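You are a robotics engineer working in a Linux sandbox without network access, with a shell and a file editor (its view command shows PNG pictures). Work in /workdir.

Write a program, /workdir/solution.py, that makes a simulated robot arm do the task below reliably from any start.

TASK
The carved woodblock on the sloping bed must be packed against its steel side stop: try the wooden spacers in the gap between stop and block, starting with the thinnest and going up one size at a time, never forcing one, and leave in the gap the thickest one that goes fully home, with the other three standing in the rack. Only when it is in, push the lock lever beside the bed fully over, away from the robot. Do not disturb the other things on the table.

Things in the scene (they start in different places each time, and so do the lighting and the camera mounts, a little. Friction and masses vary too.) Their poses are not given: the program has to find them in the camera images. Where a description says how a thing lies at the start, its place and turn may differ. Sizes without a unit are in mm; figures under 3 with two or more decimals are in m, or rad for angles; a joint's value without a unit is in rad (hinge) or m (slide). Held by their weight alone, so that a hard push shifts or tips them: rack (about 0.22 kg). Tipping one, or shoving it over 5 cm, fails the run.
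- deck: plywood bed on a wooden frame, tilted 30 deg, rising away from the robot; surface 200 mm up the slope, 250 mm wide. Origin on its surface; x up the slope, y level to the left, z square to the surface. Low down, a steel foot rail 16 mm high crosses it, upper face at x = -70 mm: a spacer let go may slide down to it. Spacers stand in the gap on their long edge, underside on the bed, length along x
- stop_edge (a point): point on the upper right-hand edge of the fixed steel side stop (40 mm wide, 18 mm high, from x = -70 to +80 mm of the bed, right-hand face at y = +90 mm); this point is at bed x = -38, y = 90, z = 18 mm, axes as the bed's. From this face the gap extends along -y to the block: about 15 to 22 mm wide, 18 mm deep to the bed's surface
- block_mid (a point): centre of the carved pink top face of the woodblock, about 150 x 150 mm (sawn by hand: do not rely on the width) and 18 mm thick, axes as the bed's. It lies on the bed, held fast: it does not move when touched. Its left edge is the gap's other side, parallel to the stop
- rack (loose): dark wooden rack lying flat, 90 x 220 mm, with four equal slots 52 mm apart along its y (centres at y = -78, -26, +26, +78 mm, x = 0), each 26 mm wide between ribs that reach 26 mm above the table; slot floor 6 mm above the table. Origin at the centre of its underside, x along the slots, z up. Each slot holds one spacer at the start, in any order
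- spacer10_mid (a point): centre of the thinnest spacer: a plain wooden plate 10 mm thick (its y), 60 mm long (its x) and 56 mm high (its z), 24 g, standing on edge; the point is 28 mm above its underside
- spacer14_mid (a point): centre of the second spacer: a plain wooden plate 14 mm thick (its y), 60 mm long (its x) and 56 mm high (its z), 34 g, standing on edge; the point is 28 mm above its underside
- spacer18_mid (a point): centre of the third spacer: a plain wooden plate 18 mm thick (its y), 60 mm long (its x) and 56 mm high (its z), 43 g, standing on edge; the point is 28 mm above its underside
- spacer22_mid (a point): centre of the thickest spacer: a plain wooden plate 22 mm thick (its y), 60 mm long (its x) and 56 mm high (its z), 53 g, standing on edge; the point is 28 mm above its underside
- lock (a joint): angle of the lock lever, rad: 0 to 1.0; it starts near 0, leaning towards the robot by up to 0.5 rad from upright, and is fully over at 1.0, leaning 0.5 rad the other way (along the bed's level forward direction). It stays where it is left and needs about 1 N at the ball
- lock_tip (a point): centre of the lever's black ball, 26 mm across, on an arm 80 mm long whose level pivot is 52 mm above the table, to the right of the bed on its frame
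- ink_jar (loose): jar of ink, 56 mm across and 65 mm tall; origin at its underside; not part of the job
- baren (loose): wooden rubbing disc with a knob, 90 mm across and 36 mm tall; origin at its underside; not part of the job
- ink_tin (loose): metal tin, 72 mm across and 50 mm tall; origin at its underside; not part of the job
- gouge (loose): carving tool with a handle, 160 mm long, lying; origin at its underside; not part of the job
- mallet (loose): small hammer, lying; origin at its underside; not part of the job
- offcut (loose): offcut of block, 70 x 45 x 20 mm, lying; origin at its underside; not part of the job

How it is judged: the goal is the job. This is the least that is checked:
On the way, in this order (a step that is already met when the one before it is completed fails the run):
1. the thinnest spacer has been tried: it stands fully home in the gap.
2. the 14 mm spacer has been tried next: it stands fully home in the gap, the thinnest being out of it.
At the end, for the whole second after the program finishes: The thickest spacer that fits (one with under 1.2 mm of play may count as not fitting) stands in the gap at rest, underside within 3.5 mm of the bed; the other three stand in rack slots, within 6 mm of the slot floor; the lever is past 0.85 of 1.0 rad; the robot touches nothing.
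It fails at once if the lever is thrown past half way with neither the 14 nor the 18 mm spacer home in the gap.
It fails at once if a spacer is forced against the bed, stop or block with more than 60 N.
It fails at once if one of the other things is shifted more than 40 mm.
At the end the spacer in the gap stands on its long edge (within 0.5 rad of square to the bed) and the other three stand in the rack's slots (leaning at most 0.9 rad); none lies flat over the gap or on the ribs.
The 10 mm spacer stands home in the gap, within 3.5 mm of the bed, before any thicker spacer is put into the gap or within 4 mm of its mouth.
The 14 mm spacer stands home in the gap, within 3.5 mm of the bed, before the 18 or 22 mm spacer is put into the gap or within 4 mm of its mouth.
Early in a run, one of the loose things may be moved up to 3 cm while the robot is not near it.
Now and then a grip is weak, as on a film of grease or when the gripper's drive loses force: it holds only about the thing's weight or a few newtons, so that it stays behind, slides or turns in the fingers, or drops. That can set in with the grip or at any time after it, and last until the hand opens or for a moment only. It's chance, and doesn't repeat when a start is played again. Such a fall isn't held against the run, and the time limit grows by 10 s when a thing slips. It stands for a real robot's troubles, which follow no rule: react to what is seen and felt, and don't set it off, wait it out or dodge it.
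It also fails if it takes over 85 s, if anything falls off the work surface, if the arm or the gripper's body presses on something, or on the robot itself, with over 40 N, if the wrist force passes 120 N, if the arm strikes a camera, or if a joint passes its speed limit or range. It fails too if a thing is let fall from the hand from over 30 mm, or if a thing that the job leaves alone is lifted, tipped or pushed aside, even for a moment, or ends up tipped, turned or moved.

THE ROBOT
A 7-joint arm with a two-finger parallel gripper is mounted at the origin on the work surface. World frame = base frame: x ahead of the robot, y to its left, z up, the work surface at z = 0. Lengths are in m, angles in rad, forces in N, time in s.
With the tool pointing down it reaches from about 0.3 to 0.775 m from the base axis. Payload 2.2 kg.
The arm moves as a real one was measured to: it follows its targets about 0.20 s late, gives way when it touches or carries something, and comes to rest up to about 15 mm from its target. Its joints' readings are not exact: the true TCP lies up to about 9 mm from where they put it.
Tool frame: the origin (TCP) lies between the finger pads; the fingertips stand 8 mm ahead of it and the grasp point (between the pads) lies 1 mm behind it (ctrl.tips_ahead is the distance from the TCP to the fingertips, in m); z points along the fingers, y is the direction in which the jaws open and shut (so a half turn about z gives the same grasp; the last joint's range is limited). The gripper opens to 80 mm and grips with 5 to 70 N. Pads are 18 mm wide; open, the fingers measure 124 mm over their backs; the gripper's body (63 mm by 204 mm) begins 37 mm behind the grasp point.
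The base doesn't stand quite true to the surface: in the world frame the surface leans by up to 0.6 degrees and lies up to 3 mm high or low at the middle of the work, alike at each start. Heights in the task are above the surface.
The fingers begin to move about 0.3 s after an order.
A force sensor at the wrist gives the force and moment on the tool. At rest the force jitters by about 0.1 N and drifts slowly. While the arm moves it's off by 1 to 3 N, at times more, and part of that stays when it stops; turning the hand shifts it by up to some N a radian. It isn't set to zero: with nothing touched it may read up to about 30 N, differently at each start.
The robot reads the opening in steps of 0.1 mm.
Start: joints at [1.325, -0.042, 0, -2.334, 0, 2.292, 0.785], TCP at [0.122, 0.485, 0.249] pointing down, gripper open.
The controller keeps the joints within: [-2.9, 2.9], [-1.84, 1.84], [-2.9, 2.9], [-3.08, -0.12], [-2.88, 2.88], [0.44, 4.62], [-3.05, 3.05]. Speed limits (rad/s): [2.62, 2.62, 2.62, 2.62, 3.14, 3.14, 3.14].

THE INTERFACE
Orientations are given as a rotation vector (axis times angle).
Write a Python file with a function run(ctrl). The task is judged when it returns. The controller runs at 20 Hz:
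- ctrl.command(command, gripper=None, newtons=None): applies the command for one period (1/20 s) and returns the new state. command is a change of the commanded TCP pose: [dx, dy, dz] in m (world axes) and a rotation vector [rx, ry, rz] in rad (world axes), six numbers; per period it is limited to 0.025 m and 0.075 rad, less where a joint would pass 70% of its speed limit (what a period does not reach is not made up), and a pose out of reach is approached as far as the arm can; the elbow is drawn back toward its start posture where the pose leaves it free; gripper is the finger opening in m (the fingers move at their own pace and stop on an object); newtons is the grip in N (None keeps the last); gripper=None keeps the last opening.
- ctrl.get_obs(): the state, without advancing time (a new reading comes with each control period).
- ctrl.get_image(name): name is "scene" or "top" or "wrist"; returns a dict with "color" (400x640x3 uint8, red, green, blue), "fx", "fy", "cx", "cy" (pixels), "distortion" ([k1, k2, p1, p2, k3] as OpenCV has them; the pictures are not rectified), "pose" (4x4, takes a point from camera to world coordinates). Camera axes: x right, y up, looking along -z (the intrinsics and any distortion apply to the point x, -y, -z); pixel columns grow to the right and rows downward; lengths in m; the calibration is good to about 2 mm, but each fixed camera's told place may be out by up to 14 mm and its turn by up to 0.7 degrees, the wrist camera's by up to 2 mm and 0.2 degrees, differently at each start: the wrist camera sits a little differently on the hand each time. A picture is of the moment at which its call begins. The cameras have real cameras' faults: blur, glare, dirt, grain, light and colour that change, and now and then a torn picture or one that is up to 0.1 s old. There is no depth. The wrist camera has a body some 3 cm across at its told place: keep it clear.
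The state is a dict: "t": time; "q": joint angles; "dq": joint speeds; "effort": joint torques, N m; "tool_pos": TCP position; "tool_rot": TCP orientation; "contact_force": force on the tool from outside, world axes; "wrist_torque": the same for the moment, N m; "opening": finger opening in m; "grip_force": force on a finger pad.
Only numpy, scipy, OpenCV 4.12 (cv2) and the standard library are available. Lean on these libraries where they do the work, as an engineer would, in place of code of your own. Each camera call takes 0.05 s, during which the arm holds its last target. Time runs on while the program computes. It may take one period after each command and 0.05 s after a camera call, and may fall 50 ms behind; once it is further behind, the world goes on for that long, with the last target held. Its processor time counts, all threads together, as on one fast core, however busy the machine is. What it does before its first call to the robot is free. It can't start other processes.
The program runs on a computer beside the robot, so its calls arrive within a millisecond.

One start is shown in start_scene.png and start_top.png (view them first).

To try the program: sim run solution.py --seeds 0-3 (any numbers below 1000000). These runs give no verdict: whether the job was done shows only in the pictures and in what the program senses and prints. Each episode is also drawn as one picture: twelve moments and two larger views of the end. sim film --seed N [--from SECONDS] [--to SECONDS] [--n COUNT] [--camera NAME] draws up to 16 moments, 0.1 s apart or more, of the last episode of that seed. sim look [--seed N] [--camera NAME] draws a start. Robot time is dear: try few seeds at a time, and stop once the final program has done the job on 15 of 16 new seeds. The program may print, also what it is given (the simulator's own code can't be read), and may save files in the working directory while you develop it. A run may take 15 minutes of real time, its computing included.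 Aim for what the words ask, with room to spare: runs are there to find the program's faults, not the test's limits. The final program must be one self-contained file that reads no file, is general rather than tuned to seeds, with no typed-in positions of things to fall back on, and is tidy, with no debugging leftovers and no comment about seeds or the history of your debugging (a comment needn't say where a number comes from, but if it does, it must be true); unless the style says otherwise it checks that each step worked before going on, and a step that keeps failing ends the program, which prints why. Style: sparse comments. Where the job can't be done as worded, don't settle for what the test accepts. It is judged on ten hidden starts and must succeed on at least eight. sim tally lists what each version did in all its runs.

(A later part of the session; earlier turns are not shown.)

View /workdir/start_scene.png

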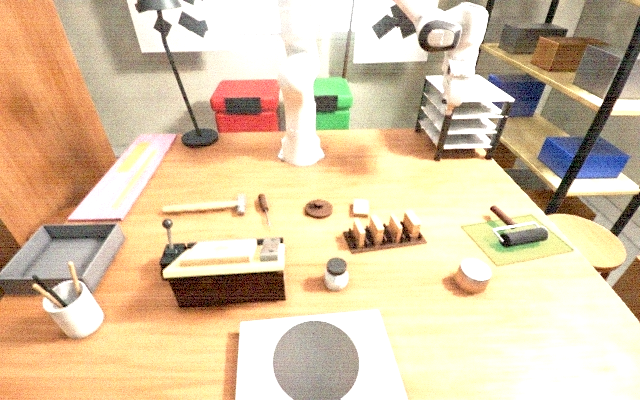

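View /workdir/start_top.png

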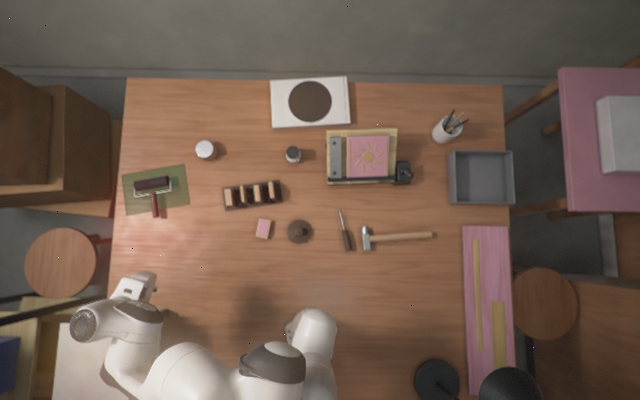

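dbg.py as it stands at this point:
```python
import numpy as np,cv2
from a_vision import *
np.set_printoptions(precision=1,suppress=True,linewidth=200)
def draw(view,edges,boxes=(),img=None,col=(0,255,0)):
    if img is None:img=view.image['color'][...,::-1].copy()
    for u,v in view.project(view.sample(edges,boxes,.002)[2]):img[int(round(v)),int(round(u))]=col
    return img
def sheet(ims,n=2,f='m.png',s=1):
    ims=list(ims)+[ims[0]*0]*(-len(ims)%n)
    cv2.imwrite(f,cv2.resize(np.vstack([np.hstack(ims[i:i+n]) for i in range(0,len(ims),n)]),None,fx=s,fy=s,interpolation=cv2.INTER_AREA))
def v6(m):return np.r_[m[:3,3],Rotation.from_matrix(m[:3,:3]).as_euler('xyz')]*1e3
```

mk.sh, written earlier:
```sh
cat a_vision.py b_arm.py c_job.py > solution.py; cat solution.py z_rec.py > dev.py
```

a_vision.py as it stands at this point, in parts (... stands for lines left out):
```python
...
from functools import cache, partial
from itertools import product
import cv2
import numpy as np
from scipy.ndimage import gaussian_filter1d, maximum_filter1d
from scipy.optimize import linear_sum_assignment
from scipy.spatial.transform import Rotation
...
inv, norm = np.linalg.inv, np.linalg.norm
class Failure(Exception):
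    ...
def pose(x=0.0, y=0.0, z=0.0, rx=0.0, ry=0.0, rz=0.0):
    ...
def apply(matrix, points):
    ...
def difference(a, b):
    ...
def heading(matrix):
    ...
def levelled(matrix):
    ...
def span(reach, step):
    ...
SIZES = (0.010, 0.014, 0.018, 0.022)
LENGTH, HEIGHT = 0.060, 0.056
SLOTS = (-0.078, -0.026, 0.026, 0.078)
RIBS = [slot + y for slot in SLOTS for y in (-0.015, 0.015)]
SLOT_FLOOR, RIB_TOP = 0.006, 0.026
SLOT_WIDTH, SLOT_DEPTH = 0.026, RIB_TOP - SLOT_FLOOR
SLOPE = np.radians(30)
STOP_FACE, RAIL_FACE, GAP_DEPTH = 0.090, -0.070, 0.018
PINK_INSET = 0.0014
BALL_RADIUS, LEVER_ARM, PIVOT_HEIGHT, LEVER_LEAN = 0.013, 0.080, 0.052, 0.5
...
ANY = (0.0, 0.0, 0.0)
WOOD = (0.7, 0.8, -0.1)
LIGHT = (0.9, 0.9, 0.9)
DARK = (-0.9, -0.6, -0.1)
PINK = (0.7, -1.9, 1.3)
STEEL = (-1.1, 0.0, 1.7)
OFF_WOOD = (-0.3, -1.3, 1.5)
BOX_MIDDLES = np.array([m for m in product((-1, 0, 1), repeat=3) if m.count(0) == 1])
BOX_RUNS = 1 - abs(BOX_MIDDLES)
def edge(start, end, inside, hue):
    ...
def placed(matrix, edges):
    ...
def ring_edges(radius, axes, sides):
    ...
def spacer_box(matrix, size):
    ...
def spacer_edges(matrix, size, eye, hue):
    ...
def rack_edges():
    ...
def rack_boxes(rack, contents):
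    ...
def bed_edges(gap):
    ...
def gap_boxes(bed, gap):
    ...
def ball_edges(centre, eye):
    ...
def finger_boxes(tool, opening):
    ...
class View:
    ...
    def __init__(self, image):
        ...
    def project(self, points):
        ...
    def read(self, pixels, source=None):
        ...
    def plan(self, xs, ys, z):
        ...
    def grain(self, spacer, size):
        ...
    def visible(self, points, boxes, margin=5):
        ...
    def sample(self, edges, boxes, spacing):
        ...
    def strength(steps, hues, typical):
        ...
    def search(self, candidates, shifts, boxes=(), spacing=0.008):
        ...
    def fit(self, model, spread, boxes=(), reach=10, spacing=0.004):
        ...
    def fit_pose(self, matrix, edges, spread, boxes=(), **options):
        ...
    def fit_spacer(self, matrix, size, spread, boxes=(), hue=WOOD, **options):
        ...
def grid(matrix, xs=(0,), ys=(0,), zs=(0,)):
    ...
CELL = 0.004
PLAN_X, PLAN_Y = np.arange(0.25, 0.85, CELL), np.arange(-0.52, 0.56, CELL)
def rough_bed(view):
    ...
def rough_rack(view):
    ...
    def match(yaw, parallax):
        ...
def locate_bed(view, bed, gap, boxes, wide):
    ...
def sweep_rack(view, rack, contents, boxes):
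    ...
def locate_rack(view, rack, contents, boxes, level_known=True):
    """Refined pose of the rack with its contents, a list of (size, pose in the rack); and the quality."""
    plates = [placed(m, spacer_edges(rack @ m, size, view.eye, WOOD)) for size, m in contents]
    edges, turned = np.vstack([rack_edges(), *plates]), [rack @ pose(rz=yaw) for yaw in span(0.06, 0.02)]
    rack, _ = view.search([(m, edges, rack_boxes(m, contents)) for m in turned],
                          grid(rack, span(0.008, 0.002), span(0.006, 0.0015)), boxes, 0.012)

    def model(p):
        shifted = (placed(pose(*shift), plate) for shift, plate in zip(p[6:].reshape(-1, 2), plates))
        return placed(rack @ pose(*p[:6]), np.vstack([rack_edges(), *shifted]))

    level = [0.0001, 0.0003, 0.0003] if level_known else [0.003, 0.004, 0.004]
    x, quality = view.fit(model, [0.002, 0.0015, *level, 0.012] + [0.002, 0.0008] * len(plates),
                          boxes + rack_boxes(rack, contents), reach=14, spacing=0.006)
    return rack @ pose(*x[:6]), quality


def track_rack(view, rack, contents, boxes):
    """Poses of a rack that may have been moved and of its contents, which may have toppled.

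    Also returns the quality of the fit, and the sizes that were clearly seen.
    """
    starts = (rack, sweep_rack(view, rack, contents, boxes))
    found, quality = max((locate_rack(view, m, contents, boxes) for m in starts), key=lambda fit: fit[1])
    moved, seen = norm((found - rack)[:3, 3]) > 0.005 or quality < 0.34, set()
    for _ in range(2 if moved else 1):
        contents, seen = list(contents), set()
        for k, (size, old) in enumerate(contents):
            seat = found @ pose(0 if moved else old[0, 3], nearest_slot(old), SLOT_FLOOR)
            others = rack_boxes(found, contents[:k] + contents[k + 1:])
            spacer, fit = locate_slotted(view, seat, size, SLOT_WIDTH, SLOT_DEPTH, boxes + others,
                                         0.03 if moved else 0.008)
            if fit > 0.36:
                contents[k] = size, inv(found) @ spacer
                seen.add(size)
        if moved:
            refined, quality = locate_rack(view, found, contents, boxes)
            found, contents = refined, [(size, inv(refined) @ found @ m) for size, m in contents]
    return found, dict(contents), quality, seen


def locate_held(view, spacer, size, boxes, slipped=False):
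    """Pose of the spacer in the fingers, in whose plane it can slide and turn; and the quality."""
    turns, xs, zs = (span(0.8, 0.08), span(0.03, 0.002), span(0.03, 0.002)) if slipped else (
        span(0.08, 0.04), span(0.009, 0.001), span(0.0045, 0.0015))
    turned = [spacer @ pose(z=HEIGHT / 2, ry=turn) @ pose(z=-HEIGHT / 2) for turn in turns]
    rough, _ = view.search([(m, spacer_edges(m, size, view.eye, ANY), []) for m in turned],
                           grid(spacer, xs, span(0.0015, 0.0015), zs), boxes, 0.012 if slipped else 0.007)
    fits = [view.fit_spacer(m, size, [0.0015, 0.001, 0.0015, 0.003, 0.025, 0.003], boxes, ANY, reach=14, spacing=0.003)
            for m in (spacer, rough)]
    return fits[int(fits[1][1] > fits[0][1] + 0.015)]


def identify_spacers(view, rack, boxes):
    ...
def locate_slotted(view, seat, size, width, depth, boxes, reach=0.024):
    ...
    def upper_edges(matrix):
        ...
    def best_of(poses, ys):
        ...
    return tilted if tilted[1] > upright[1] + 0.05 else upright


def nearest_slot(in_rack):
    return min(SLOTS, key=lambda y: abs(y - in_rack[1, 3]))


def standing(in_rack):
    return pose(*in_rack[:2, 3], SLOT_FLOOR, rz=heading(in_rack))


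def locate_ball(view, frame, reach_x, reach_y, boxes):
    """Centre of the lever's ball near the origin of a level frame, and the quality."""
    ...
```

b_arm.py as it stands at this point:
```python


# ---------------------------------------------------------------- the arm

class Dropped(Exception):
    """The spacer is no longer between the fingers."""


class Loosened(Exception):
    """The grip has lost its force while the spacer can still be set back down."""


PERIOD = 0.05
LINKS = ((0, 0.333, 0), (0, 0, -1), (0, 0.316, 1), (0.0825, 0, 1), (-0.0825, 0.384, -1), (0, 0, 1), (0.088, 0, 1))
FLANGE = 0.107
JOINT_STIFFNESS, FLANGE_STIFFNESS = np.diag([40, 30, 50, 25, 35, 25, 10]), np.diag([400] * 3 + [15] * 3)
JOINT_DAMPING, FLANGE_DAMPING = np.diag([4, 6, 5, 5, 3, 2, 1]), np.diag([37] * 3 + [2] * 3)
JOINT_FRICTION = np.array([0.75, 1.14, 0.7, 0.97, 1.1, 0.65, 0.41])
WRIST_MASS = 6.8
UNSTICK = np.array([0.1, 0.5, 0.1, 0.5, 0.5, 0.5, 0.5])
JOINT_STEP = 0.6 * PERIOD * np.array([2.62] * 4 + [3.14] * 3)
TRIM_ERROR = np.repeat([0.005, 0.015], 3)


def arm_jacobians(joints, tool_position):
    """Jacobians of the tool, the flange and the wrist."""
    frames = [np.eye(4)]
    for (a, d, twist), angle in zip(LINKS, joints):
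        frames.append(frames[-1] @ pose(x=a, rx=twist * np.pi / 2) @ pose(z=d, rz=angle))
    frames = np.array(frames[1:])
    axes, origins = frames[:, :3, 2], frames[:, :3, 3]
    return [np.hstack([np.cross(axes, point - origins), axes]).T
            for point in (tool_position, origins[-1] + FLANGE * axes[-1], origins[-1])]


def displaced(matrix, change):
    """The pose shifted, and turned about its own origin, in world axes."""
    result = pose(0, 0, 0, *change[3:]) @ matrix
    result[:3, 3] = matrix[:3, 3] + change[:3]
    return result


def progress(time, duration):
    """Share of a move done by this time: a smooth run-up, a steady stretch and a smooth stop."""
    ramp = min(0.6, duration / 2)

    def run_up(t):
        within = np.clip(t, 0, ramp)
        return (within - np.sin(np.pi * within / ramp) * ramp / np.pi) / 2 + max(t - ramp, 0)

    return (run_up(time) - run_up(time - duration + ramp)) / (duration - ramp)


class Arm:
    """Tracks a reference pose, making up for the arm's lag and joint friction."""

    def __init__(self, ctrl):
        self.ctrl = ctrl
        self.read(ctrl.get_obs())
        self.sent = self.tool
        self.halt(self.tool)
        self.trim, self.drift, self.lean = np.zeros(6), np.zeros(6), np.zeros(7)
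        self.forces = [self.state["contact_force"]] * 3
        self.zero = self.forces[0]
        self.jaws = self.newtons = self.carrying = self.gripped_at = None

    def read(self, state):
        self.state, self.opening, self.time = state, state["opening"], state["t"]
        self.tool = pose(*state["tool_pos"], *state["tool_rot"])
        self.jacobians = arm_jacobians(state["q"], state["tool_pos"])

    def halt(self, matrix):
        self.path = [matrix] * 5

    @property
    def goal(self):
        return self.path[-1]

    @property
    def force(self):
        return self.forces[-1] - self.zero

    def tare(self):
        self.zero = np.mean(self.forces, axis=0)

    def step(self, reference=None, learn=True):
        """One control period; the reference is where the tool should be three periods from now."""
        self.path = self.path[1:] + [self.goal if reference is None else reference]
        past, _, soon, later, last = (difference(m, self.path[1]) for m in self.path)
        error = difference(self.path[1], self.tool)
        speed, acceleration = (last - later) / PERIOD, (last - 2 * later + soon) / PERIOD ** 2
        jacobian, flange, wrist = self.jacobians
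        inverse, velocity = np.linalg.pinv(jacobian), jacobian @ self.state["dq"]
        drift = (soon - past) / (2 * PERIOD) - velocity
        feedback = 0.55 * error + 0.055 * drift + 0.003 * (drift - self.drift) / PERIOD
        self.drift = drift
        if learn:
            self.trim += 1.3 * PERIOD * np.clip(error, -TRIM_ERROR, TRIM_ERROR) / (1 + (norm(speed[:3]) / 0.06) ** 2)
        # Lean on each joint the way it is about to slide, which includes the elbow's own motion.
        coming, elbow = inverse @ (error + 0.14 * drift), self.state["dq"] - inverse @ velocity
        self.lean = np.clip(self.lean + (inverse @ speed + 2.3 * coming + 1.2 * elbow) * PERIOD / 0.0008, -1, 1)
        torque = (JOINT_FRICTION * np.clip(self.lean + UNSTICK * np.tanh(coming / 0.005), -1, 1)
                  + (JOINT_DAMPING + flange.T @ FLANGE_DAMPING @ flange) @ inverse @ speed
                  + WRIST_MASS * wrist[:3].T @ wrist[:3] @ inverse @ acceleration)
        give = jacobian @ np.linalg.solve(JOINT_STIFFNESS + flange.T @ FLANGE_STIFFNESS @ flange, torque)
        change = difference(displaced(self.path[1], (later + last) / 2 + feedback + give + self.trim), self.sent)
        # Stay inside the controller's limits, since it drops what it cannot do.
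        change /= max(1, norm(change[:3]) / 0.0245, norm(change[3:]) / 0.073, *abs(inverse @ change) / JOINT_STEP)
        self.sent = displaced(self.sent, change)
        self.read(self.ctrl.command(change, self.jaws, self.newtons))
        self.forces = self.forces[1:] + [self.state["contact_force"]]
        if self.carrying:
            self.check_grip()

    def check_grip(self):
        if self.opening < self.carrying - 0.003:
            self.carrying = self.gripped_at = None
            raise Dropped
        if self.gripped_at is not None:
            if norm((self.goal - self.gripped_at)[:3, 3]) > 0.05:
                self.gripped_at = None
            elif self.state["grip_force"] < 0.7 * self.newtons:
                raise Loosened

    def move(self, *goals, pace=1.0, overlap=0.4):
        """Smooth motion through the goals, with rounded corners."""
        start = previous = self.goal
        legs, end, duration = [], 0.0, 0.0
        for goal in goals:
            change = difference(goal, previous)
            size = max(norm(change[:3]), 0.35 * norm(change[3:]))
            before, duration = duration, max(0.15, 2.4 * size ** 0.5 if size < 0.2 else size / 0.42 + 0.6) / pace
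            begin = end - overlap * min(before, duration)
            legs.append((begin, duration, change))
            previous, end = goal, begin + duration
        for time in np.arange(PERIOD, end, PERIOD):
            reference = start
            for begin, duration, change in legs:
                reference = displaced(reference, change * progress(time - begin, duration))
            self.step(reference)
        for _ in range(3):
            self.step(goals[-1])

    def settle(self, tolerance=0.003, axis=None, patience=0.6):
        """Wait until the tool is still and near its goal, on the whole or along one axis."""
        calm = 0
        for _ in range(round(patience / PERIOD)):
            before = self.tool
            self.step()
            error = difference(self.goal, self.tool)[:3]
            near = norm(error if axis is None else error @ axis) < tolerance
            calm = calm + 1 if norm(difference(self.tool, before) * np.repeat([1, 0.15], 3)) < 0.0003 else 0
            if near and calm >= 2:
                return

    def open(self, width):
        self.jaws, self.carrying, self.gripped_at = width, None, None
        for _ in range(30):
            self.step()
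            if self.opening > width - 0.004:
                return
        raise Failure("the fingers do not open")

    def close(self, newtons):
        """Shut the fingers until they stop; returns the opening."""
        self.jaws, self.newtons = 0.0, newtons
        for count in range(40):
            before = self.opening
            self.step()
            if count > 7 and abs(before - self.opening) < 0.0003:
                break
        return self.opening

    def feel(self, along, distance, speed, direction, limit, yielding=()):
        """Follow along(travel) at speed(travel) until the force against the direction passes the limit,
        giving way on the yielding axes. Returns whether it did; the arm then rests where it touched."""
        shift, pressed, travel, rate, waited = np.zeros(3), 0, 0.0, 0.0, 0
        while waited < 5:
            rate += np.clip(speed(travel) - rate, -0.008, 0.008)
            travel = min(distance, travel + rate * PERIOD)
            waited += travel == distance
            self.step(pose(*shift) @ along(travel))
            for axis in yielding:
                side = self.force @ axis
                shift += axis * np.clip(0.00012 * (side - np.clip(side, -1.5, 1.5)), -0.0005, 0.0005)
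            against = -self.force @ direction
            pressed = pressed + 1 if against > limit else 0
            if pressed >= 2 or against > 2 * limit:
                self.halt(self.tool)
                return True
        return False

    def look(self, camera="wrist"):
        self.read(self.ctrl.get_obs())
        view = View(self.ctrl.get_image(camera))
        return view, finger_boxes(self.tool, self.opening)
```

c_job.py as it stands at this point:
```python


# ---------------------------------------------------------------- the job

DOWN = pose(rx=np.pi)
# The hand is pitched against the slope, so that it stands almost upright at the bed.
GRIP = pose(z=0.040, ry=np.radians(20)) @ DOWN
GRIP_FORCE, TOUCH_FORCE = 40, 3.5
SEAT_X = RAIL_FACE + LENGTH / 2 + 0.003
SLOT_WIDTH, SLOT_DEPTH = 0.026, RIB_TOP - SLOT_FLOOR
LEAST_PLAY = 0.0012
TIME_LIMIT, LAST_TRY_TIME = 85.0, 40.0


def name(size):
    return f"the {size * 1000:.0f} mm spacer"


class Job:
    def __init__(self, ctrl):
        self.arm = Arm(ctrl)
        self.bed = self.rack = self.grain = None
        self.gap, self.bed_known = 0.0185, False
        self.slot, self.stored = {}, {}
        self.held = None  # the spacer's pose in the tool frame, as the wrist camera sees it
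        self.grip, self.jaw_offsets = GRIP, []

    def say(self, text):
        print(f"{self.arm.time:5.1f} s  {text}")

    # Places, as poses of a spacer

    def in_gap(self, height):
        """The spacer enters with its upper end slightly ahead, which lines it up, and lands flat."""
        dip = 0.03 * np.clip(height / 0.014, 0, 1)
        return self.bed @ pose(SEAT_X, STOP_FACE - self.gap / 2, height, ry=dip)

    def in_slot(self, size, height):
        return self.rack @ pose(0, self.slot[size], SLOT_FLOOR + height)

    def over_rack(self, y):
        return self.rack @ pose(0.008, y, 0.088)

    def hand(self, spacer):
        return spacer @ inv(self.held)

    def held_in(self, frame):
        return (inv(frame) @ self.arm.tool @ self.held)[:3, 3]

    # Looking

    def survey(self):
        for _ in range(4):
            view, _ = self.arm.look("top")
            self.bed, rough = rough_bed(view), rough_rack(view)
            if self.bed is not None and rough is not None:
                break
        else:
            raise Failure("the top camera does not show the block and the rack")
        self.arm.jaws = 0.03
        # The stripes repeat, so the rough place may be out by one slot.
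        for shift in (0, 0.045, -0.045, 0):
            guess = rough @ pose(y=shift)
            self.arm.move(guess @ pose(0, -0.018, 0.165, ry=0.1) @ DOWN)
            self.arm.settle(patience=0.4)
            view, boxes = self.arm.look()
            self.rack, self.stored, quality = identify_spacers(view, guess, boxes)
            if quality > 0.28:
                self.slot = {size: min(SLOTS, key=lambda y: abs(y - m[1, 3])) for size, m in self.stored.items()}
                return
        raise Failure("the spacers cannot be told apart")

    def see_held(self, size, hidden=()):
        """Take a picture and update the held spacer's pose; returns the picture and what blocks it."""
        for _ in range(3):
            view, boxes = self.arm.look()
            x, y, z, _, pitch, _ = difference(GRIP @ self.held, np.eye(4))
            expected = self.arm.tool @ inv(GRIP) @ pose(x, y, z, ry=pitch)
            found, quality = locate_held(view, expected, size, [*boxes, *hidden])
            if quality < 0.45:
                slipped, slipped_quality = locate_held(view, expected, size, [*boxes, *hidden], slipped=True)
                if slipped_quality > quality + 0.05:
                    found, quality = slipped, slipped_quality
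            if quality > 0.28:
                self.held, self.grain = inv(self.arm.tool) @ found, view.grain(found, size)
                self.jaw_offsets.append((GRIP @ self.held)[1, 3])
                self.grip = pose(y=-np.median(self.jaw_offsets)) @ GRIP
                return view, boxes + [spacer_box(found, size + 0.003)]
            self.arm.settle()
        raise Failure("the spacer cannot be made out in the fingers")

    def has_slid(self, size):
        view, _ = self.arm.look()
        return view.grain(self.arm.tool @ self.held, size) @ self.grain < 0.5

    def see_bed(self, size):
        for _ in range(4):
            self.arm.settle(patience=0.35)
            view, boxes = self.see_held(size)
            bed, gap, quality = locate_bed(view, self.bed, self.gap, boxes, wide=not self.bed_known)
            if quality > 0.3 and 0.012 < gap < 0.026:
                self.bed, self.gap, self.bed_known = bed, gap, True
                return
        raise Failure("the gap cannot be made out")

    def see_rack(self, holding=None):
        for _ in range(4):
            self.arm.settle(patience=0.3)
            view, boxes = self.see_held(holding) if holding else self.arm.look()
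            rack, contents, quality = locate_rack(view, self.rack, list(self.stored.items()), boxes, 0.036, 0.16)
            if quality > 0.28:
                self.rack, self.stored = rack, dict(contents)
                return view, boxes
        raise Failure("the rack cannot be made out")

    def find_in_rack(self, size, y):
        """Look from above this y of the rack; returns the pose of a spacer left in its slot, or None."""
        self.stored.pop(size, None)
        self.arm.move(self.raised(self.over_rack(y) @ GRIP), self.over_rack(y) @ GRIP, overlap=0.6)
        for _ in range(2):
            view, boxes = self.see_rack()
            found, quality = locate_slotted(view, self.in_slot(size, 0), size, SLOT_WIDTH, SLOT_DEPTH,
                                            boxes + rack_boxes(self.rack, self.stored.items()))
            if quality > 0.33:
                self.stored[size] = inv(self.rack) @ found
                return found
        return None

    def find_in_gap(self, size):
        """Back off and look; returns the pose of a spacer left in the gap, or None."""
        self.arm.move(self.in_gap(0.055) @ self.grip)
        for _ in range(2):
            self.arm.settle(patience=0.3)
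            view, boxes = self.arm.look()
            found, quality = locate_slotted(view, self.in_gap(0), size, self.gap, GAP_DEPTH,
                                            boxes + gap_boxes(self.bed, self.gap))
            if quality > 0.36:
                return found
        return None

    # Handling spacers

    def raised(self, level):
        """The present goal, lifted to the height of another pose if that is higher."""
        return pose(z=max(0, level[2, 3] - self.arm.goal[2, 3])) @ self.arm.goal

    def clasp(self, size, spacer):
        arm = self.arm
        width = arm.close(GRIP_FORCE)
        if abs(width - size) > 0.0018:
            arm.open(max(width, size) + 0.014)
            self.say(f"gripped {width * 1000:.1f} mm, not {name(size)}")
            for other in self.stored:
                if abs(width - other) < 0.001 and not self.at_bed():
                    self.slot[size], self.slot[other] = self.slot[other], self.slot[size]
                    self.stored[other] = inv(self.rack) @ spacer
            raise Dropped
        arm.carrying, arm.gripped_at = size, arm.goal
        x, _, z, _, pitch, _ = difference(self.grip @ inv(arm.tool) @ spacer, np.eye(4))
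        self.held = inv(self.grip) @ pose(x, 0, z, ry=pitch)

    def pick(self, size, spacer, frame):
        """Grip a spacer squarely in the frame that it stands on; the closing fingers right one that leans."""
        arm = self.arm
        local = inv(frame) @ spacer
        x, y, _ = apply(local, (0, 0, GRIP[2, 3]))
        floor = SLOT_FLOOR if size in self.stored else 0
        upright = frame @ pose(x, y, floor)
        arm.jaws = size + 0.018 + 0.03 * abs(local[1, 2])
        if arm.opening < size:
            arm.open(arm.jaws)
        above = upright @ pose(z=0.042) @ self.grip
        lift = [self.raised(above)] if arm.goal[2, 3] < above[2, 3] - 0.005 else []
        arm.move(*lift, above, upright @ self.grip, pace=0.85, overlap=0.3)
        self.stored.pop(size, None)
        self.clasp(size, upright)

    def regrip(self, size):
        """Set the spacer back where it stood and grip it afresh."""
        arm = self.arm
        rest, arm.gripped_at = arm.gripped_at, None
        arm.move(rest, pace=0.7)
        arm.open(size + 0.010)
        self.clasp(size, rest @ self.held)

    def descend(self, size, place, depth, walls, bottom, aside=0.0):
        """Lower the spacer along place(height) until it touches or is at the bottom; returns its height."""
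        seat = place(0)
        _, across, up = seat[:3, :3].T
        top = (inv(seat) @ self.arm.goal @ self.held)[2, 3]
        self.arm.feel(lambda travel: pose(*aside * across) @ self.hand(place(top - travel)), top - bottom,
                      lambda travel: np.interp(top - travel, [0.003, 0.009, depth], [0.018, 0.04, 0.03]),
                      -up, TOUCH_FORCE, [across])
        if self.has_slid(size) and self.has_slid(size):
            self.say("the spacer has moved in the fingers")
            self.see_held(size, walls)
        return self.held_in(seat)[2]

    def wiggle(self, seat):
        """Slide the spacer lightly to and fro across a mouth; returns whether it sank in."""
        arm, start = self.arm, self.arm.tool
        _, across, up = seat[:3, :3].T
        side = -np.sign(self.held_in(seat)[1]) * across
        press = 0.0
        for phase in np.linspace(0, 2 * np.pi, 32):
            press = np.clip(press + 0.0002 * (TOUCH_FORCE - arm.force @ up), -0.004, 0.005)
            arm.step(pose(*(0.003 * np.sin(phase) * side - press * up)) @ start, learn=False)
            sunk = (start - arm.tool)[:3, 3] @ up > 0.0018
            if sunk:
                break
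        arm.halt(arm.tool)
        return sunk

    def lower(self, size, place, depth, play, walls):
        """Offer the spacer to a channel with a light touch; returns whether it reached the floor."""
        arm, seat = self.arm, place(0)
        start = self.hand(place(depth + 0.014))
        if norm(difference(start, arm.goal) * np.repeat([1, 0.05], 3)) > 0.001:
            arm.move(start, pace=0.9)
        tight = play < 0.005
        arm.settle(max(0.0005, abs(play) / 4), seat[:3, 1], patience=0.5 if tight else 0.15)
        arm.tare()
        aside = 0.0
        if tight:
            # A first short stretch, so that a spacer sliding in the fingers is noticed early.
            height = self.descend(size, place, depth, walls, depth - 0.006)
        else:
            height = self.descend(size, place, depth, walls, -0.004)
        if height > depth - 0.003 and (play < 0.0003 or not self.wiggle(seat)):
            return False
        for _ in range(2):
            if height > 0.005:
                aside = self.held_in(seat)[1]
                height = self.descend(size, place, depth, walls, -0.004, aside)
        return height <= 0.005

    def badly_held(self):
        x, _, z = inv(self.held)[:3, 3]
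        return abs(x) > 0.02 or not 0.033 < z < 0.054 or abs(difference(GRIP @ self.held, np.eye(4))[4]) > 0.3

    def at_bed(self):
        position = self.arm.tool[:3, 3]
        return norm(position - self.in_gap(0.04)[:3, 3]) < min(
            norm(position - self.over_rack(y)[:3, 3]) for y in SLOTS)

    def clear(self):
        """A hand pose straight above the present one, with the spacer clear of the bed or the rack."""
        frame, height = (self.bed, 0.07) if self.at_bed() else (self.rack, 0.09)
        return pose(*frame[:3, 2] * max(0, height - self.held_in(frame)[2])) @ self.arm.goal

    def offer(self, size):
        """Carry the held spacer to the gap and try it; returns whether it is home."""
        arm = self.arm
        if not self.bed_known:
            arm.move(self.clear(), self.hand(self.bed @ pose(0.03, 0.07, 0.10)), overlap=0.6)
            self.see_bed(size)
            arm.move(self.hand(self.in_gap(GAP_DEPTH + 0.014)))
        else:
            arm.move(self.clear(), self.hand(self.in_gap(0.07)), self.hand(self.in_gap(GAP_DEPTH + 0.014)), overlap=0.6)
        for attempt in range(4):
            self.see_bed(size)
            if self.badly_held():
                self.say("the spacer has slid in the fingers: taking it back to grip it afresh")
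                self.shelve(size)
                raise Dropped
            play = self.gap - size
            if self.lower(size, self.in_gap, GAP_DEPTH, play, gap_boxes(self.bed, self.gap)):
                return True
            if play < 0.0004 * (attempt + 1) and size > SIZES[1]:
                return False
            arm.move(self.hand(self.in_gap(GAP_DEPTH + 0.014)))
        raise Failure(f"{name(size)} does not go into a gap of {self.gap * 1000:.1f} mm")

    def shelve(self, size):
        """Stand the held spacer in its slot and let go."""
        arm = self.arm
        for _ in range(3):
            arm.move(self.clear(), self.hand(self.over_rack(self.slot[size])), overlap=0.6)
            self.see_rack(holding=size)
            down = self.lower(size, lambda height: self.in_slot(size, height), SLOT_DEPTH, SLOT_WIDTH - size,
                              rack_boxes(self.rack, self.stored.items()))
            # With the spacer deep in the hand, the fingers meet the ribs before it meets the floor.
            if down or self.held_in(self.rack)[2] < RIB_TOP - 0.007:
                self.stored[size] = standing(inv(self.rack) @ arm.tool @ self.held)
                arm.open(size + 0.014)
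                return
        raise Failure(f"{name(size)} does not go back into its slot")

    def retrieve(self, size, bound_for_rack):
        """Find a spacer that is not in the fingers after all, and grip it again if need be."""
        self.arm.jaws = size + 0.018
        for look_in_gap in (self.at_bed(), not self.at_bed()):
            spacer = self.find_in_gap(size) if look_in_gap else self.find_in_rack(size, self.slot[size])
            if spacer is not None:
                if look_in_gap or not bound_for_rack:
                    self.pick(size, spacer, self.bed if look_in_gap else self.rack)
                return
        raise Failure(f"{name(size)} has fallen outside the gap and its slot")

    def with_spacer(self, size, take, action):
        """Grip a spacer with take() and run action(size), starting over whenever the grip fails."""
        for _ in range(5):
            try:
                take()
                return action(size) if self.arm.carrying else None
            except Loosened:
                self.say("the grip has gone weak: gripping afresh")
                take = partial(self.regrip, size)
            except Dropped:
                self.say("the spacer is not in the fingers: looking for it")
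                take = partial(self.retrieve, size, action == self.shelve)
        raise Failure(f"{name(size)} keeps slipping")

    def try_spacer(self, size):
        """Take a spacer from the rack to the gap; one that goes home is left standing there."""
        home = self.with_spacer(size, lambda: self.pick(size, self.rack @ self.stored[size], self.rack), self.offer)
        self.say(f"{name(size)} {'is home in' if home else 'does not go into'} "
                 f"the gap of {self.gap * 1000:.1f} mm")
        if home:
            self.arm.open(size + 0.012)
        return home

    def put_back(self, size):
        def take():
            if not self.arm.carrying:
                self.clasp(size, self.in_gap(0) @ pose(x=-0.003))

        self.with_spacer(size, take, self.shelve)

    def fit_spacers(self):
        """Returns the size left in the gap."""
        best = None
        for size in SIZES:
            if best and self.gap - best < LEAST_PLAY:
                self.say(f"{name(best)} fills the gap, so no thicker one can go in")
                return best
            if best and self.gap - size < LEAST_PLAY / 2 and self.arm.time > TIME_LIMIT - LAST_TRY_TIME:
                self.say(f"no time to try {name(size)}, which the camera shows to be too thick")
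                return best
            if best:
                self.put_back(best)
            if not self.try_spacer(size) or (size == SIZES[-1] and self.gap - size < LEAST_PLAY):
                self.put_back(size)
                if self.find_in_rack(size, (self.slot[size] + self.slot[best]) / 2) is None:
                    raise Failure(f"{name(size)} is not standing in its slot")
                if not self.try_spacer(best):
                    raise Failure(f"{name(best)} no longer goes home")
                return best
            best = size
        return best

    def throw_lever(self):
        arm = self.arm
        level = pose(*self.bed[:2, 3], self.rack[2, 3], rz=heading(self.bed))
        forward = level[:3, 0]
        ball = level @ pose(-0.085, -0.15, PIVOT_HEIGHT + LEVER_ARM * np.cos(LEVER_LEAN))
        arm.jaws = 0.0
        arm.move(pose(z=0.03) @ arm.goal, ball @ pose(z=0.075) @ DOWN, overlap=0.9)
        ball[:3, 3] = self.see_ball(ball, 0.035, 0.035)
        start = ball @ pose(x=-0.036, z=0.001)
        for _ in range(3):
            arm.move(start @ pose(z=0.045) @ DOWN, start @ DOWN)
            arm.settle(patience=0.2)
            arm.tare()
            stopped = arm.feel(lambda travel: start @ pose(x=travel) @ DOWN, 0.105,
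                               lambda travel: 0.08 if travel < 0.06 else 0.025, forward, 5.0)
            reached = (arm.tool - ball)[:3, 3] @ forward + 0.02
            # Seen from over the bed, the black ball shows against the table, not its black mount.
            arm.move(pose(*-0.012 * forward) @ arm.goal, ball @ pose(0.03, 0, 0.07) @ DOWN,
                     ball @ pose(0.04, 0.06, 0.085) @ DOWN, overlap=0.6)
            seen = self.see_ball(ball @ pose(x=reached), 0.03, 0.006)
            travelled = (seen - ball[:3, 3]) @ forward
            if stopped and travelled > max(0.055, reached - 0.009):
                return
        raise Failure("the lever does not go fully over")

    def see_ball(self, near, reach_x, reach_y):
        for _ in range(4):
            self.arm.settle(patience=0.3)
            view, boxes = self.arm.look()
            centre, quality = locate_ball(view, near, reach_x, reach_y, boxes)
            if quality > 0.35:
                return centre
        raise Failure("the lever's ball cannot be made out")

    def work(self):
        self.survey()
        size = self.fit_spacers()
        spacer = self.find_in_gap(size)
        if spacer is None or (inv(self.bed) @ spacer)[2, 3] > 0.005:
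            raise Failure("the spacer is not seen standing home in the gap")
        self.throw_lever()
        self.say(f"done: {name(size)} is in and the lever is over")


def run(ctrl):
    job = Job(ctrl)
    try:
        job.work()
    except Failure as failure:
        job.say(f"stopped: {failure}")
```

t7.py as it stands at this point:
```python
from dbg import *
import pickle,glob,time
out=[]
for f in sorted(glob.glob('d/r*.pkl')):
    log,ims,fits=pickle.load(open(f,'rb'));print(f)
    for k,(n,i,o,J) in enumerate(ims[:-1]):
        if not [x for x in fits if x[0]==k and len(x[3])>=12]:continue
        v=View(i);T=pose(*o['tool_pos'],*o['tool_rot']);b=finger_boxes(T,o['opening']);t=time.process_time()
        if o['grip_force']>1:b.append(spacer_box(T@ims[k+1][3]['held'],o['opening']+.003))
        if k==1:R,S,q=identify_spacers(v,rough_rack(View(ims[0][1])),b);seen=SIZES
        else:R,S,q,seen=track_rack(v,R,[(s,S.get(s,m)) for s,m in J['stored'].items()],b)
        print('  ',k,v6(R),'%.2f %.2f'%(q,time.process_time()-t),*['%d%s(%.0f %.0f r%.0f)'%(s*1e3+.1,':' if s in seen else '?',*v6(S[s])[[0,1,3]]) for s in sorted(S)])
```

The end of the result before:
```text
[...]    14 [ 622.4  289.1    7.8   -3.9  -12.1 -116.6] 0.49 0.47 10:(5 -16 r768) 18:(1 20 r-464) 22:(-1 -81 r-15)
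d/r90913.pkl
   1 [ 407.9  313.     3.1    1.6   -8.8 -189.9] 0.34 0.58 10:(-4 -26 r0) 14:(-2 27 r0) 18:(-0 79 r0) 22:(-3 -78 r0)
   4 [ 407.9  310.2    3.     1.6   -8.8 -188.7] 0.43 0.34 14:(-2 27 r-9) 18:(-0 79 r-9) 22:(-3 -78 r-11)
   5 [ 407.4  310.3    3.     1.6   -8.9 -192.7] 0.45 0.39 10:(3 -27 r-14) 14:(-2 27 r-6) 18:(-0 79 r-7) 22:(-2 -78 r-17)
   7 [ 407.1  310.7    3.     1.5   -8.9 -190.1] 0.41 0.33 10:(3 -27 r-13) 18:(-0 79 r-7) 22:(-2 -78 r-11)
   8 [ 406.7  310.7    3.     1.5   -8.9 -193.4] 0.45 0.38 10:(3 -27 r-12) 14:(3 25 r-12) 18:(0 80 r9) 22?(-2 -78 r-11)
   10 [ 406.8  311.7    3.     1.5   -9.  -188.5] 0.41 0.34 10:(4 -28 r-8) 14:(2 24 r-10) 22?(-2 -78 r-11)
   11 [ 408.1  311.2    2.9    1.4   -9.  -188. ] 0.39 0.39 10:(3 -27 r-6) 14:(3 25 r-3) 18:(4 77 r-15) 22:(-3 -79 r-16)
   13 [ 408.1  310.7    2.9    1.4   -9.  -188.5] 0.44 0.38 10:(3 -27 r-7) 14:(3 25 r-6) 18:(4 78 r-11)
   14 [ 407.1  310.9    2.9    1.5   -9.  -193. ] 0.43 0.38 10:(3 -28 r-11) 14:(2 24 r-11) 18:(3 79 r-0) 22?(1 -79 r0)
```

```bash
cd /workdir; cat > t8.py <<'E'
from dbg import *
import pickle,glob,time
rng=np.random.default_rng(0);bad=0;N=0
for f in sorted(glob.glob('d/r*.pkl')):
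    log,ims,fits=pickle.load(open(f,'rb'))
    for k,(n,i,o,J) in enumerate(ims[:-1]):
        if k==1 or not [x for x in fits if x[0]==k and len(x[3])>=12]:continue
        v=View(i);T=pose(*o['tool_pos'],*o['tool_rot']);b=finger_boxes(T,o['opening']);R=ims[k+1][3]['rack'];c=list(J['stored'].items())
        if o['grip_force']>1:b.append(spacer_box(T@ims[k+1][3]['held'],o['opening']+.003))
        if '85033' in f and k==10:
            for y in (0,.015,.03):r=sweep_rack(v,J['rack']@pose(y=y),c,b);print('S6',v6(r),locate_rack(v,r,c,b)[1])
            r,S,q,seen=track_rack(v,pose(.617,.266,.008,-.004,-.01,-.11),c,b);print(v6(r),q,seen);break
        for _ in range(2):
            a=rng.uniform(0,7);e=v6(inv(R)@sweep_rack(v,R@pose(.03*np.cos(a),.03*np.sin(a),rz=rng.uniform(-.15,.15)),c,b));N+=1
            if abs(e[0])>8 or abs(e[1])>6 or abs(e[5])>70:bad+=1;print(f,k,e,apply(inv(R),v.eye)[1].round(3))
print(bad,N)
E
OMP_NUM_THREADS=1 python3 t8.py
```

```text
d/r02745.pkl 11 [ -1.5   1.2   0.    0.    0.  -76.2] -0.014
d/r02745.pkl 11 [ -3.6   4.    0.    0.    0.  -81.2] -0.014
d/r11956.pkl 5 [8.8 2.4 0.  0.  0.  7.3] 0.048
d/r11956.pkl 10 [ 9.4 -2.7 -0.  -0.   0.   1.4] -0.06
d/r11956.pkl 14 [ 9.5  4.   0.   0.   0.  17.1] 0.1
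d/r11956.pkl 14 [  8.4   3.3   0.    0.    0.  -13. ] 0.1
d/r11956.pkl 16 [  3.2   1.5  -0.    0.    0.  -78.2] 0.017
d/r22325.pkl 5 [ 8.5 -3.   0.  -0.   0.  -4.9] 0.045
d/r34511.pkl 10 [  8.2   0.7   0.    0.    0.  -22.4] -0.06
d/r34511.pkl 15 [ 8.   8.2 -0.   0.   0.  -1.5] 0.043
d/r34511.pkl 15 [  8.    7.8   0.    0.    0.  -12. ] 0.043
d/r34511.pkl 21 [ 9.7 -4.   0.   0.   0.  35.7] 0.095
d/r56409.pkl 5 [ 8.1 -0.  -0.   0.   0.   8.5] -0.058
d/r56409.pkl 9 [ 8.7  2.1 -0.  -0.   0.   3.8] 0.042
d/r56409.pkl 14 [ 8.6 -3.   0.   0.   0.  20. ] 0.096
d/r66638.pkl 10 [ 8.2  0.4  0.   0.   0.  18.1] -0.061
d/r66638.pkl 14 [ 8.7  4.5 -0.   0.   0.  38. ] 0.1
d/r74050.pkl 23 [ 9.1  4.  -0.   0.   0.  28.9] 0.1
S6 [ 627.   275.7    7.2   -6.1   -2.1 -121.7] 0.2437190995618155
S6 [627.2 278.7   7.2  -6.2  -1.8 -71.7] 0.2404415618660265
S6 [ 627.   275.7    7.2   -6.1   -2.1 -121.7] 0.24430250639963177
[ 620.6  266.3    8.    -3.4  -10.2 -112.9] 0.3405962917319032 {0.022, 0.01, 0.018}
d/r90913.pkl 5 [-2.  -2.5 -0.   0.   0.  74.5] 0.035
d/r90913.pkl 11 [  0.4   2.9   0.    0.    0.  -73.3] -0.03
20 102
```

```bash
cd /workdir; python3 - <<'E'
s=open('a_vision.py').read()
a=s.index('def track_rack');b=s.index('def locate_held')
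s=s[:a]+'''def locate_contents(view, rack, contents, boxes, reach):
    """Updated (size, pose in the rack) pairs, and the sizes that were clearly seen."""
    contents, seen = list(contents), set()
    for k, (size, old) in enumerate(contents):
        seat = rack @ pose(old[0, 3], nearest_slot(old), SLOT_FLOOR)
        if view.visible(apply(seat, [(0, 0, HEIGHT)]), []).all():
            others = rack_boxes(rack, contents[:k] + contents[k + 1:])
            spacer, quality = locate_slotted(view, seat, size, SLOT_WIDTH, SLOT_DEPTH, boxes + others, reach)
            if quality > 0.33:
                contents[k] = size, inv(rack) @ spacer
                seen.add(size)
    return contents, seen


def track_rack(view, rack, contents, boxes):
    """Find a rack that may have been moved, with spacers that may have toppled.

    Returns its pose, its contents, the sizes that were clearly seen and the quality.
    """
    kept, quality = locate_rack(view, rack, contents, boxes)
    in_place = (kept, *locate_contents(view, kept, contents, boxes, 0.008), quality)
    rough = sweep_rack(view, rack, contents, boxes)
    if norm((rough - kept)[:3, 3]) < 0.013 and len(in_place[2]) == len(contents) and quality > 0.36:
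        return in_place
    turned = [rough @ pose(rz=yaw) for yaw in span(0.1, 0.025)]
    found, _ = view.search([(m, rack_edges(), rack_boxes(m, contents)) for m in turned],
                           grid(rough, span(0.014, 0.002), span(0.012, 0.0015)), boxes)
    now, seen = locate_contents(view, found, contents, boxes, 0.024)
    refined, quality = locate_rack(view, found, now, boxes)
    moved = refined, [(size, inv(refined) @ found @ m if size in seen else m) for size, m in now], seen, quality
    return max(in_place, moved, key=lambda result: result[3] + 0.05 * len(result[2]))


'''+s[b:]
s=s.replace("def standing(",'''def lean_of(in_rack):
    """A spacer's lean in rad, positive towards the rack's +y."""
    return np.arcsin(in_rack[1, 2])


def standing(''')
s=s.replace("span(0.06, 0.02)]","span(0.08, 0.02)]").replace("grid(rack, span(0.008, 0.002), span(0.006, 0.0015))","grid(rack, span(0.01, 0.002), span(0.0075, 0.0015))")
open('a_vision.py','w').write(s)

s=open('b_arm.py').read()
s=s.replace('''        legs, end, duration = [], 0.0, 0.0
''','''        legs, end, duration = [], 0.0, 0.0
        stretch = max(norm(apply(m, (0, 0, -0.21))[:2]) for m in (start, *goals))
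        pace = min(pace, np.interp(stretch, [0.66, 0.78], [1.0, 0.72]))
''')
open('b_arm.py','w').write(s)

s=open('c_job.py').read()
s=s.replace("SLOT_WIDTH, SLOT_DEPTH = 0.026, RIB_TOP - SLOT_FLOOR\n","").replace("LEAST_PLAY = 0.0012\n","LEAST_PLAY = 0.0012\nTOPPLED = 0.27\n")
s=s.replace("return self.rack @ pose(0.008, y, 0.088)",'"""The place to view the whole rack from, a little towards the slot at y."""\n        return self.rack @ pose(0.005, 0.25 * y - 0.016, 0.1)')
s=s.replace("min(SLOTS, key=lambda y: abs(y - m[1, 3]))","nearest_slot(m)")
a=s.index('    def see_rack');b=s.index('    def find_in_gap')
s=s[:a]+'''    def see_rack(self, holding=None):
        """Update the rack and the spacers stored in it; returns the picture and what blocks it."""
        arm = self.arm
        for aside in (0, 0.03, -0.03, 0, 0):
            arm.settle(patience=0.3)
            view, boxes = self.see_held(holding) if holding else arm.look()
            rack, contents, seen, quality = track_rack(view, self.rack, list(self.stored.items()), boxes)
            if quality > 0.3 and len(seen) >= len(contents) - 1:
                shift = norm((rack - self.rack)[:3, 3])
                self.rack, self.stored, aside = rack, dict(contents), 0
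                if shift < 0.01:
                    return view, boxes
                self.say(f"the rack has been moved {shift * 1000:.0f} mm")
            viewpoint = self.over_rack(0) @ pose(y=aside, z=0.02)
            arm.move(self.hand(viewpoint) if holding else viewpoint @ GRIP, pace=0.7)
        raise Failure("the rack cannot be made out")

    def find_in_rack(self, size, y):
        """Look from above this y of the rack; returns the pose of a spacer left in its slot, or None."""
        self.stored.pop(size, None)
        self.arm.move(self.raised(self.over_rack(y) @ GRIP), self.over_rack(y) @ GRIP, overlap=0.6)
        for _ in range(2):
            view, boxes = self.see_rack()
            found, quality = locate_slotted(view, self.in_slot(size, 0), size, SLOT_WIDTH, SLOT_DEPTH,
                                            boxes + rack_boxes(self.rack, self.stored.items()))
            if quality > 0.33:
                self.stored[size] = inv(self.rack) @ found
                return found
        return None

'''+s[b:]
s=s.replace('''    def regrip(''','''    def in_the_way(self, size):
        """Toppled spacers that lean into the room the fingers need at this one's slot."""
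        return [other for other, m in self.stored.items() if abs(lean_of(m)) > TOPPLED
                and 0 <= (self.slot[size] - self.slot[other]) * np.sign(lean_of(m)) < 0.06]

    def stand_up(self, size):
        """Grip a toppled spacer by its ends and turn it upright in its slot."""
        arm, spacer = self.arm, self.rack @ self.stored[size]
        self.say(f"{name(size)} has toppled: standing it up")
        by_ends = pose(z=0.045, rx=0.6 * lean_of(self.stored[size])) @ pose(rz=np.pi / 2) @ DOWN
        above = pose(z=0.05) @ spacer @ by_ends
        arm.jaws = 0.08
        arm.move(self.raised(above), above)
        arm.settle(0.002)
        arm.move(spacer @ by_ends, pace=0.7)
        if abs(arm.close(GRIP_FORCE) - LENGTH) < 0.003:
            arm.move(self.in_slot(size, 0.005) @ by_ends)
            arm.settle(0.002, patience=0.3)
            arm.tare()
            arm.feel(lambda travel: self.in_slot(size, 0.005 - travel) @ by_ends, 0.009, lambda travel: 0.018,
                     -self.rack[:3, 2], TOUCH_FORCE)
        arm.open(0.078)
        arm.move(pose(z=0.06) @ arm.goal)
        if self.find_in_rack(size, self.slot[size]) is None:
            raise Failure(f"{name(size)} is no longer in its slot")

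    def push_upright(self, other, size):
        """Tip a toppled neighbour back on its edge with the side of the held spacer."""
        self.say(f"{name(other)} has toppled: pushing it upright")
        side = np.sign(lean_of(self.stored[other]))
        foot, top = apply(self.stored[other], [(0, side * other / 2, z) for z in (0, HEIGHT)])
        face = max(side * (foot[1] - self.slot[other]), other - SLOT_WIDTH / 2) + 0.003
        start = self.rack @ pose(top[0], self.slot[size], top[2] - 0.008)
        end = self.rack @ pose(top[0], self.slot[other] + side * (face + size / 2), top[2] - 0.008)
        self.arm.move(self.hand(start @ pose(z=0.04)), self.hand(start), pace=0.8)
        self.arm.move(self.hand(end), pace=0.35)
        self.arm.move(self.hand(start), pace=0.8)
        self.stored[other] = pose(top[0], self.slot[other] + side * (face - other / 2), SLOT_FLOOR)

    def pick_from_rack(self, size):
        for _ in range(4):
            toppled = self.in_the_way(size)
            if not toppled:
                return self.pick(size, self.rack @ self.stored[size], self.rack)
            self.stand_up(toppled[0])
        raise Failure("the toppled spacers cannot be stood up")

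    def regrip(''')
s=s.replace("lambda: self.pick(size, self.rack @ self.stored[size], self.rack), self.offer","partial(self.pick_from_rack, size), self.offer")
s=s.replace('''                if look_in_gap or not bound_for_rack:
                    self.pick(size, spacer, self.bed if look_in_gap else self.rack)
''','''                if look_in_gap:
                    self.pick(size, spacer, self.bed)
                elif not bound_for_rack:
                    self.pick_from_rack(size)
''')
s=s.replace('''            self.see_rack(holding=size)
''','''            self.see_rack(holding=size)
            for other in self.in_the_way(size):
                self.push_upright(other, size)
            if self.held_in(self.rack)[2] > 0.08:
                arm.move(*(self.hand(self.in_slot(size, height)) for height in (0.075, SLOT_DEPTH + 0.014)), pace=0.85)
''')
s=s.replace("norm(position - self.over_rack(y)[:3, 3]) for y in SLOTS)","norm(position - self.in_slot(size, 0.04)[:3, 3]) for size in SIZES)")
open('c_job.py','w').write(s)
s=open('t7.py').read()
s=s.replace("R,S,q,seen=track_rack(v,R,[(s,S.get(s,m)) for s,m in J['stored'].items()],b)","R,S,seen,q=track_rack(v,R,[(s,S.get(s,m)) for s,m in J['stored'].items()],b);S=dict(S)")
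open('t7.py','w').write(s)
E
OMP_NUM_THREADS=1 python3 t7.py | grep -A16 85033; cat > f_topple.py <<'E'
_s=Job.shelve
def _shelve(s,size):
    if size==.014 and not hasattr(s,'did'):
        s.did=1;a=s.arm;a.move(s.clear(),s.hand(s.over_rack(0)),overlap=.6);s.see_rack(size)
        for o in (.018,.01):
            d=np.sign(s.slot[size]-s.slot[o]);y=s.stored[o][1,3]
            P=lambda yy,z:s.hand(s.rack@pose(0,y+d*yy,z))
            a.move(P(-.024,.085),P(-.024,.05),overlap=.1);a.move(P(.004,.05),pace=.5);a.move(P(0,.09))
        s.rack=s.rack@pose(-.015,.025,rz=.06);s.say('toppled')
    return _s(s,size)
Job.shelve=_shelve
TIME_LIMIT+=0
E
sh mk.sh; cat dev.py f_topple.py > topple.py; sim run topple.py --seeds 8 | grep -v "11\.[0-9]\] F"; sim run dev.py --seeds 6 | grep -v "11\.[0-9]\] F"
```

```text
d/r85033.pkl
   1 [614.2 239.1   8.1  -4.6 -11.7 -63.9] 0.43 0.63 10:(1 -28 r0) 14:(-4 79 r0) 18:(0 27 r0) 22:(-0 -80 r0)
   5 [616.8 237.8   8.1  -4.6 -11.8 -63.5] 0.44 0.31 14:(-5 78 r-12) 18:(-1 27 r-8) 22:(-2 -80 r-13)
   10 [ 620.7  266.1    8.    -4.   -12.  -113.2] 0.50 0.44 10:(4 -17 r773) 18:(-2 20 r-477) 22:(-1 -80 r-12)
   12 [ 622.5  273.8    7.9   -3.8  -12.1 -132.9] 0.48 0.30 10:(4 -16 r776) 18:(-1 20 r-462) 22:(-1 -80 r-14)
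   14 [ 622.2  289.1    7.8   -4.   -12.  -111.3] 0.50 0.46 10:(5 -16 r767) 18:(1 20 r-464) 22:(-1 -81 r-16)
d/r90913.pkl
   1 [ 407.9  313.     3.1    1.6   -8.8 -189.9] 0.34 0.68 10:(-4 -26 r0) 14:(-2 27 r0) 18:(-0 79 r0) 22:(-3 -78 r0)
   4 [ 407.9  310.2    3.     1.6   -8.8 -188.7] 0.43 0.38 14:(-2 27 r-9) 18:(-0 79 r-9) 22:(-3 -78 r-11)
   5 [ 407.4  310.3    3.     1.6   -8.9 -192.7] 0.45 0.40 10:(3 -27 r-14) 14:(-2 27 r-6) 18:(-0 79 r-7) 22:(-2 -78 r-17)
   7 [ 407.1  310.7    3.     1.5   -8.9 -190.1] 0.41 0.36 10:(3 -27 r-13) 18:(-0 79 r-7) 22:(-2 -78 r-11)
   8 [ 406.7  310.7    3.     1.5   -8.9 -193.4] 0.45 0.63 10:(3 -27 r-12) 14:(3 25 r-12) 18:(0 80 r9) 22?(-2 -78 r-11)
   10 [ 406.8  311.7    3.     1.5   -9.  -188.5] 0.41 0.55 10:(4 -28 r-8) 14:(2 24 r-10) 22?(-2 -78 r-11)
   11 [ 408.1  311.2    2.9    1.4   -9.  -188. ] 0.39 0.41 10:(3 -27 r-6) 14:(3 25 r-3) 18:(4 77 r-15) 22:(-3 -79 r-16)
   13 [ 408.1  310.7    2.9    1.4   -9.  -188.5] 0.44 0.39 10:(3 -27 r-7) 14:(3 25 r-6) 18:(4 78 r-11)
   14 [ 407.4  310.9    2.9    1.4   -9.1 -187.2] 0.44 0.61 10:(3 -28 r-11) 14:(2 24 r-12) 18:(3 79 r-0) 22?(1 -79 r0)
seed 8: ran (75.9 s, 1.8 s of it while the program computed)
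  peaks (forces smoothed over 0.04 s; joint_speed as a share of its limit): {'wrist_N': 18.1, 'joint_speed': 0.39}
  printed:
      4.6 s  the grip has gone weak: gripping afresh
     10.9 s      10 gap at [-0.5  0.6  0.4] F [-0.3  1.   7.6] held [ -2.4   0.8  -0.7 -18.7] g 40
     10.9 s  the 10 mm spacer is home in the gap of 18.0 mm
     16.7 s      10 rack at [ 0.1 -0.  -1.2] F [-2.  -0.3  7.6] held [ -5.4   0.7  -1.2 -42.4] g 40
     23.6 s      14 gap at [-0.1  0.1  1.2] F [-1.   1.   7.4] held [-1.3  1.2 -0.4 -1.1] g 40
     23.6 s  the 14 mm spacer is home in the gap of 18.2 mm
     32.1 s  toppled
     33.0 s  the rack has been moved 32 mm
     37.6 s      14 rack at [ 0.8  0.5 -1.6] F [-1.1 -0.4  3.2] held [ -5.1   0.7  -1.7 -30.3] g 40
     38.1 s  the 18 mm spacer has toppled: standing it up
     53.9 s      18 gap at [ 0.   0.2 17.1] F [-0.7  1.8  7. ] held [ -1.8   1.   -0.  -17. ] g 40
     53.9 s  the 18 mm spacer does not go into the gap of 18.2 mm
     59.0 s      18 rack at [ 0.6  0.3 -0.5] F [-0.5 -0.1  4.4] held [ -1.8   0.8  -0.3 -25.4] g 40
     66.8 s      14 gap at [0.3 0.1 1.3] F [-2.9 -0.9 19.3] held [-0.6  1.2 -0.4 -1.1] g 40
     66.8 s  the 14 mm spacer is home in the gap of 18.3 mm
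     74.5 s  done: the 14 mm spacer is in and the lever is over
    rec 66638
seed 8 drawn, picture: /workdir/pics/film_24_8.png
1 run
seed 6: ran (61.4 s, 1.15 s of it while the program computed)
  peaks (forces smoothed over 0.04 s; joint_speed as a share of its limit): {'wrist_N': 10.04, 'joint_speed': 0.49}
  printed:
      9.9 s      10 gap at [-0.2 -0.   1.5] F [-0.9 -0.   7.7] held [-1.1 -0.2  0.4 -6.3] g 40
      9.9 s  the 10 mm spacer is home in the gap of 17.3 mm
     16.1 s      10 rack at [ 0.9  0.4 -0.7] F [-0.9 -0.2  5.5] held [ -4.6  -0.4   0.1 -33.6] g 40
     24.2 s      14 gap at [-0.3  0.5  1.6] F [-2.5 -0.1 10.2] held [ -2.4   0.2   1.  -11.3] g 40
     24.2 s  the 14 mm spacer is home in the gap of 17.4 mm
     30.8 s      14 rack at [ 0.4  0.2 -0.1] F [-0.8 -0.3  3.8] held [ -5.9  -0.6   0.  -44.7] g 40
     37.5 s      18 gap at [-0.4  0.3 19.3] F [-3.6 -1.1 15.3] held [ -1.6  -0.2  -0.5 -10.7] g 40
     37.5 s  the 18 mm spacer does not go into the gap of 17.4 mm
     42.7 s      18 rack at [ 1.  -0.1 -0.4] F [-1.2 -0.3  5.8] held [ -1.7  -0.3  -0.9 -31. ] g 40
     52.2 s      14 gap at [-0.2  0.4  1.8] F [-2.9  0.2 10.5] held [ -1.4   0.1   1.  -11.9] g 40
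     52.2 s  the 14 mm spacer is home in the gap of 17.4 mm
     60.0 s  done: the 14 mm spacer is in and the lever is over
    rec 85033
seed 6 drawn, picture: /workdir/pics/film_25_6.png
1 run
```

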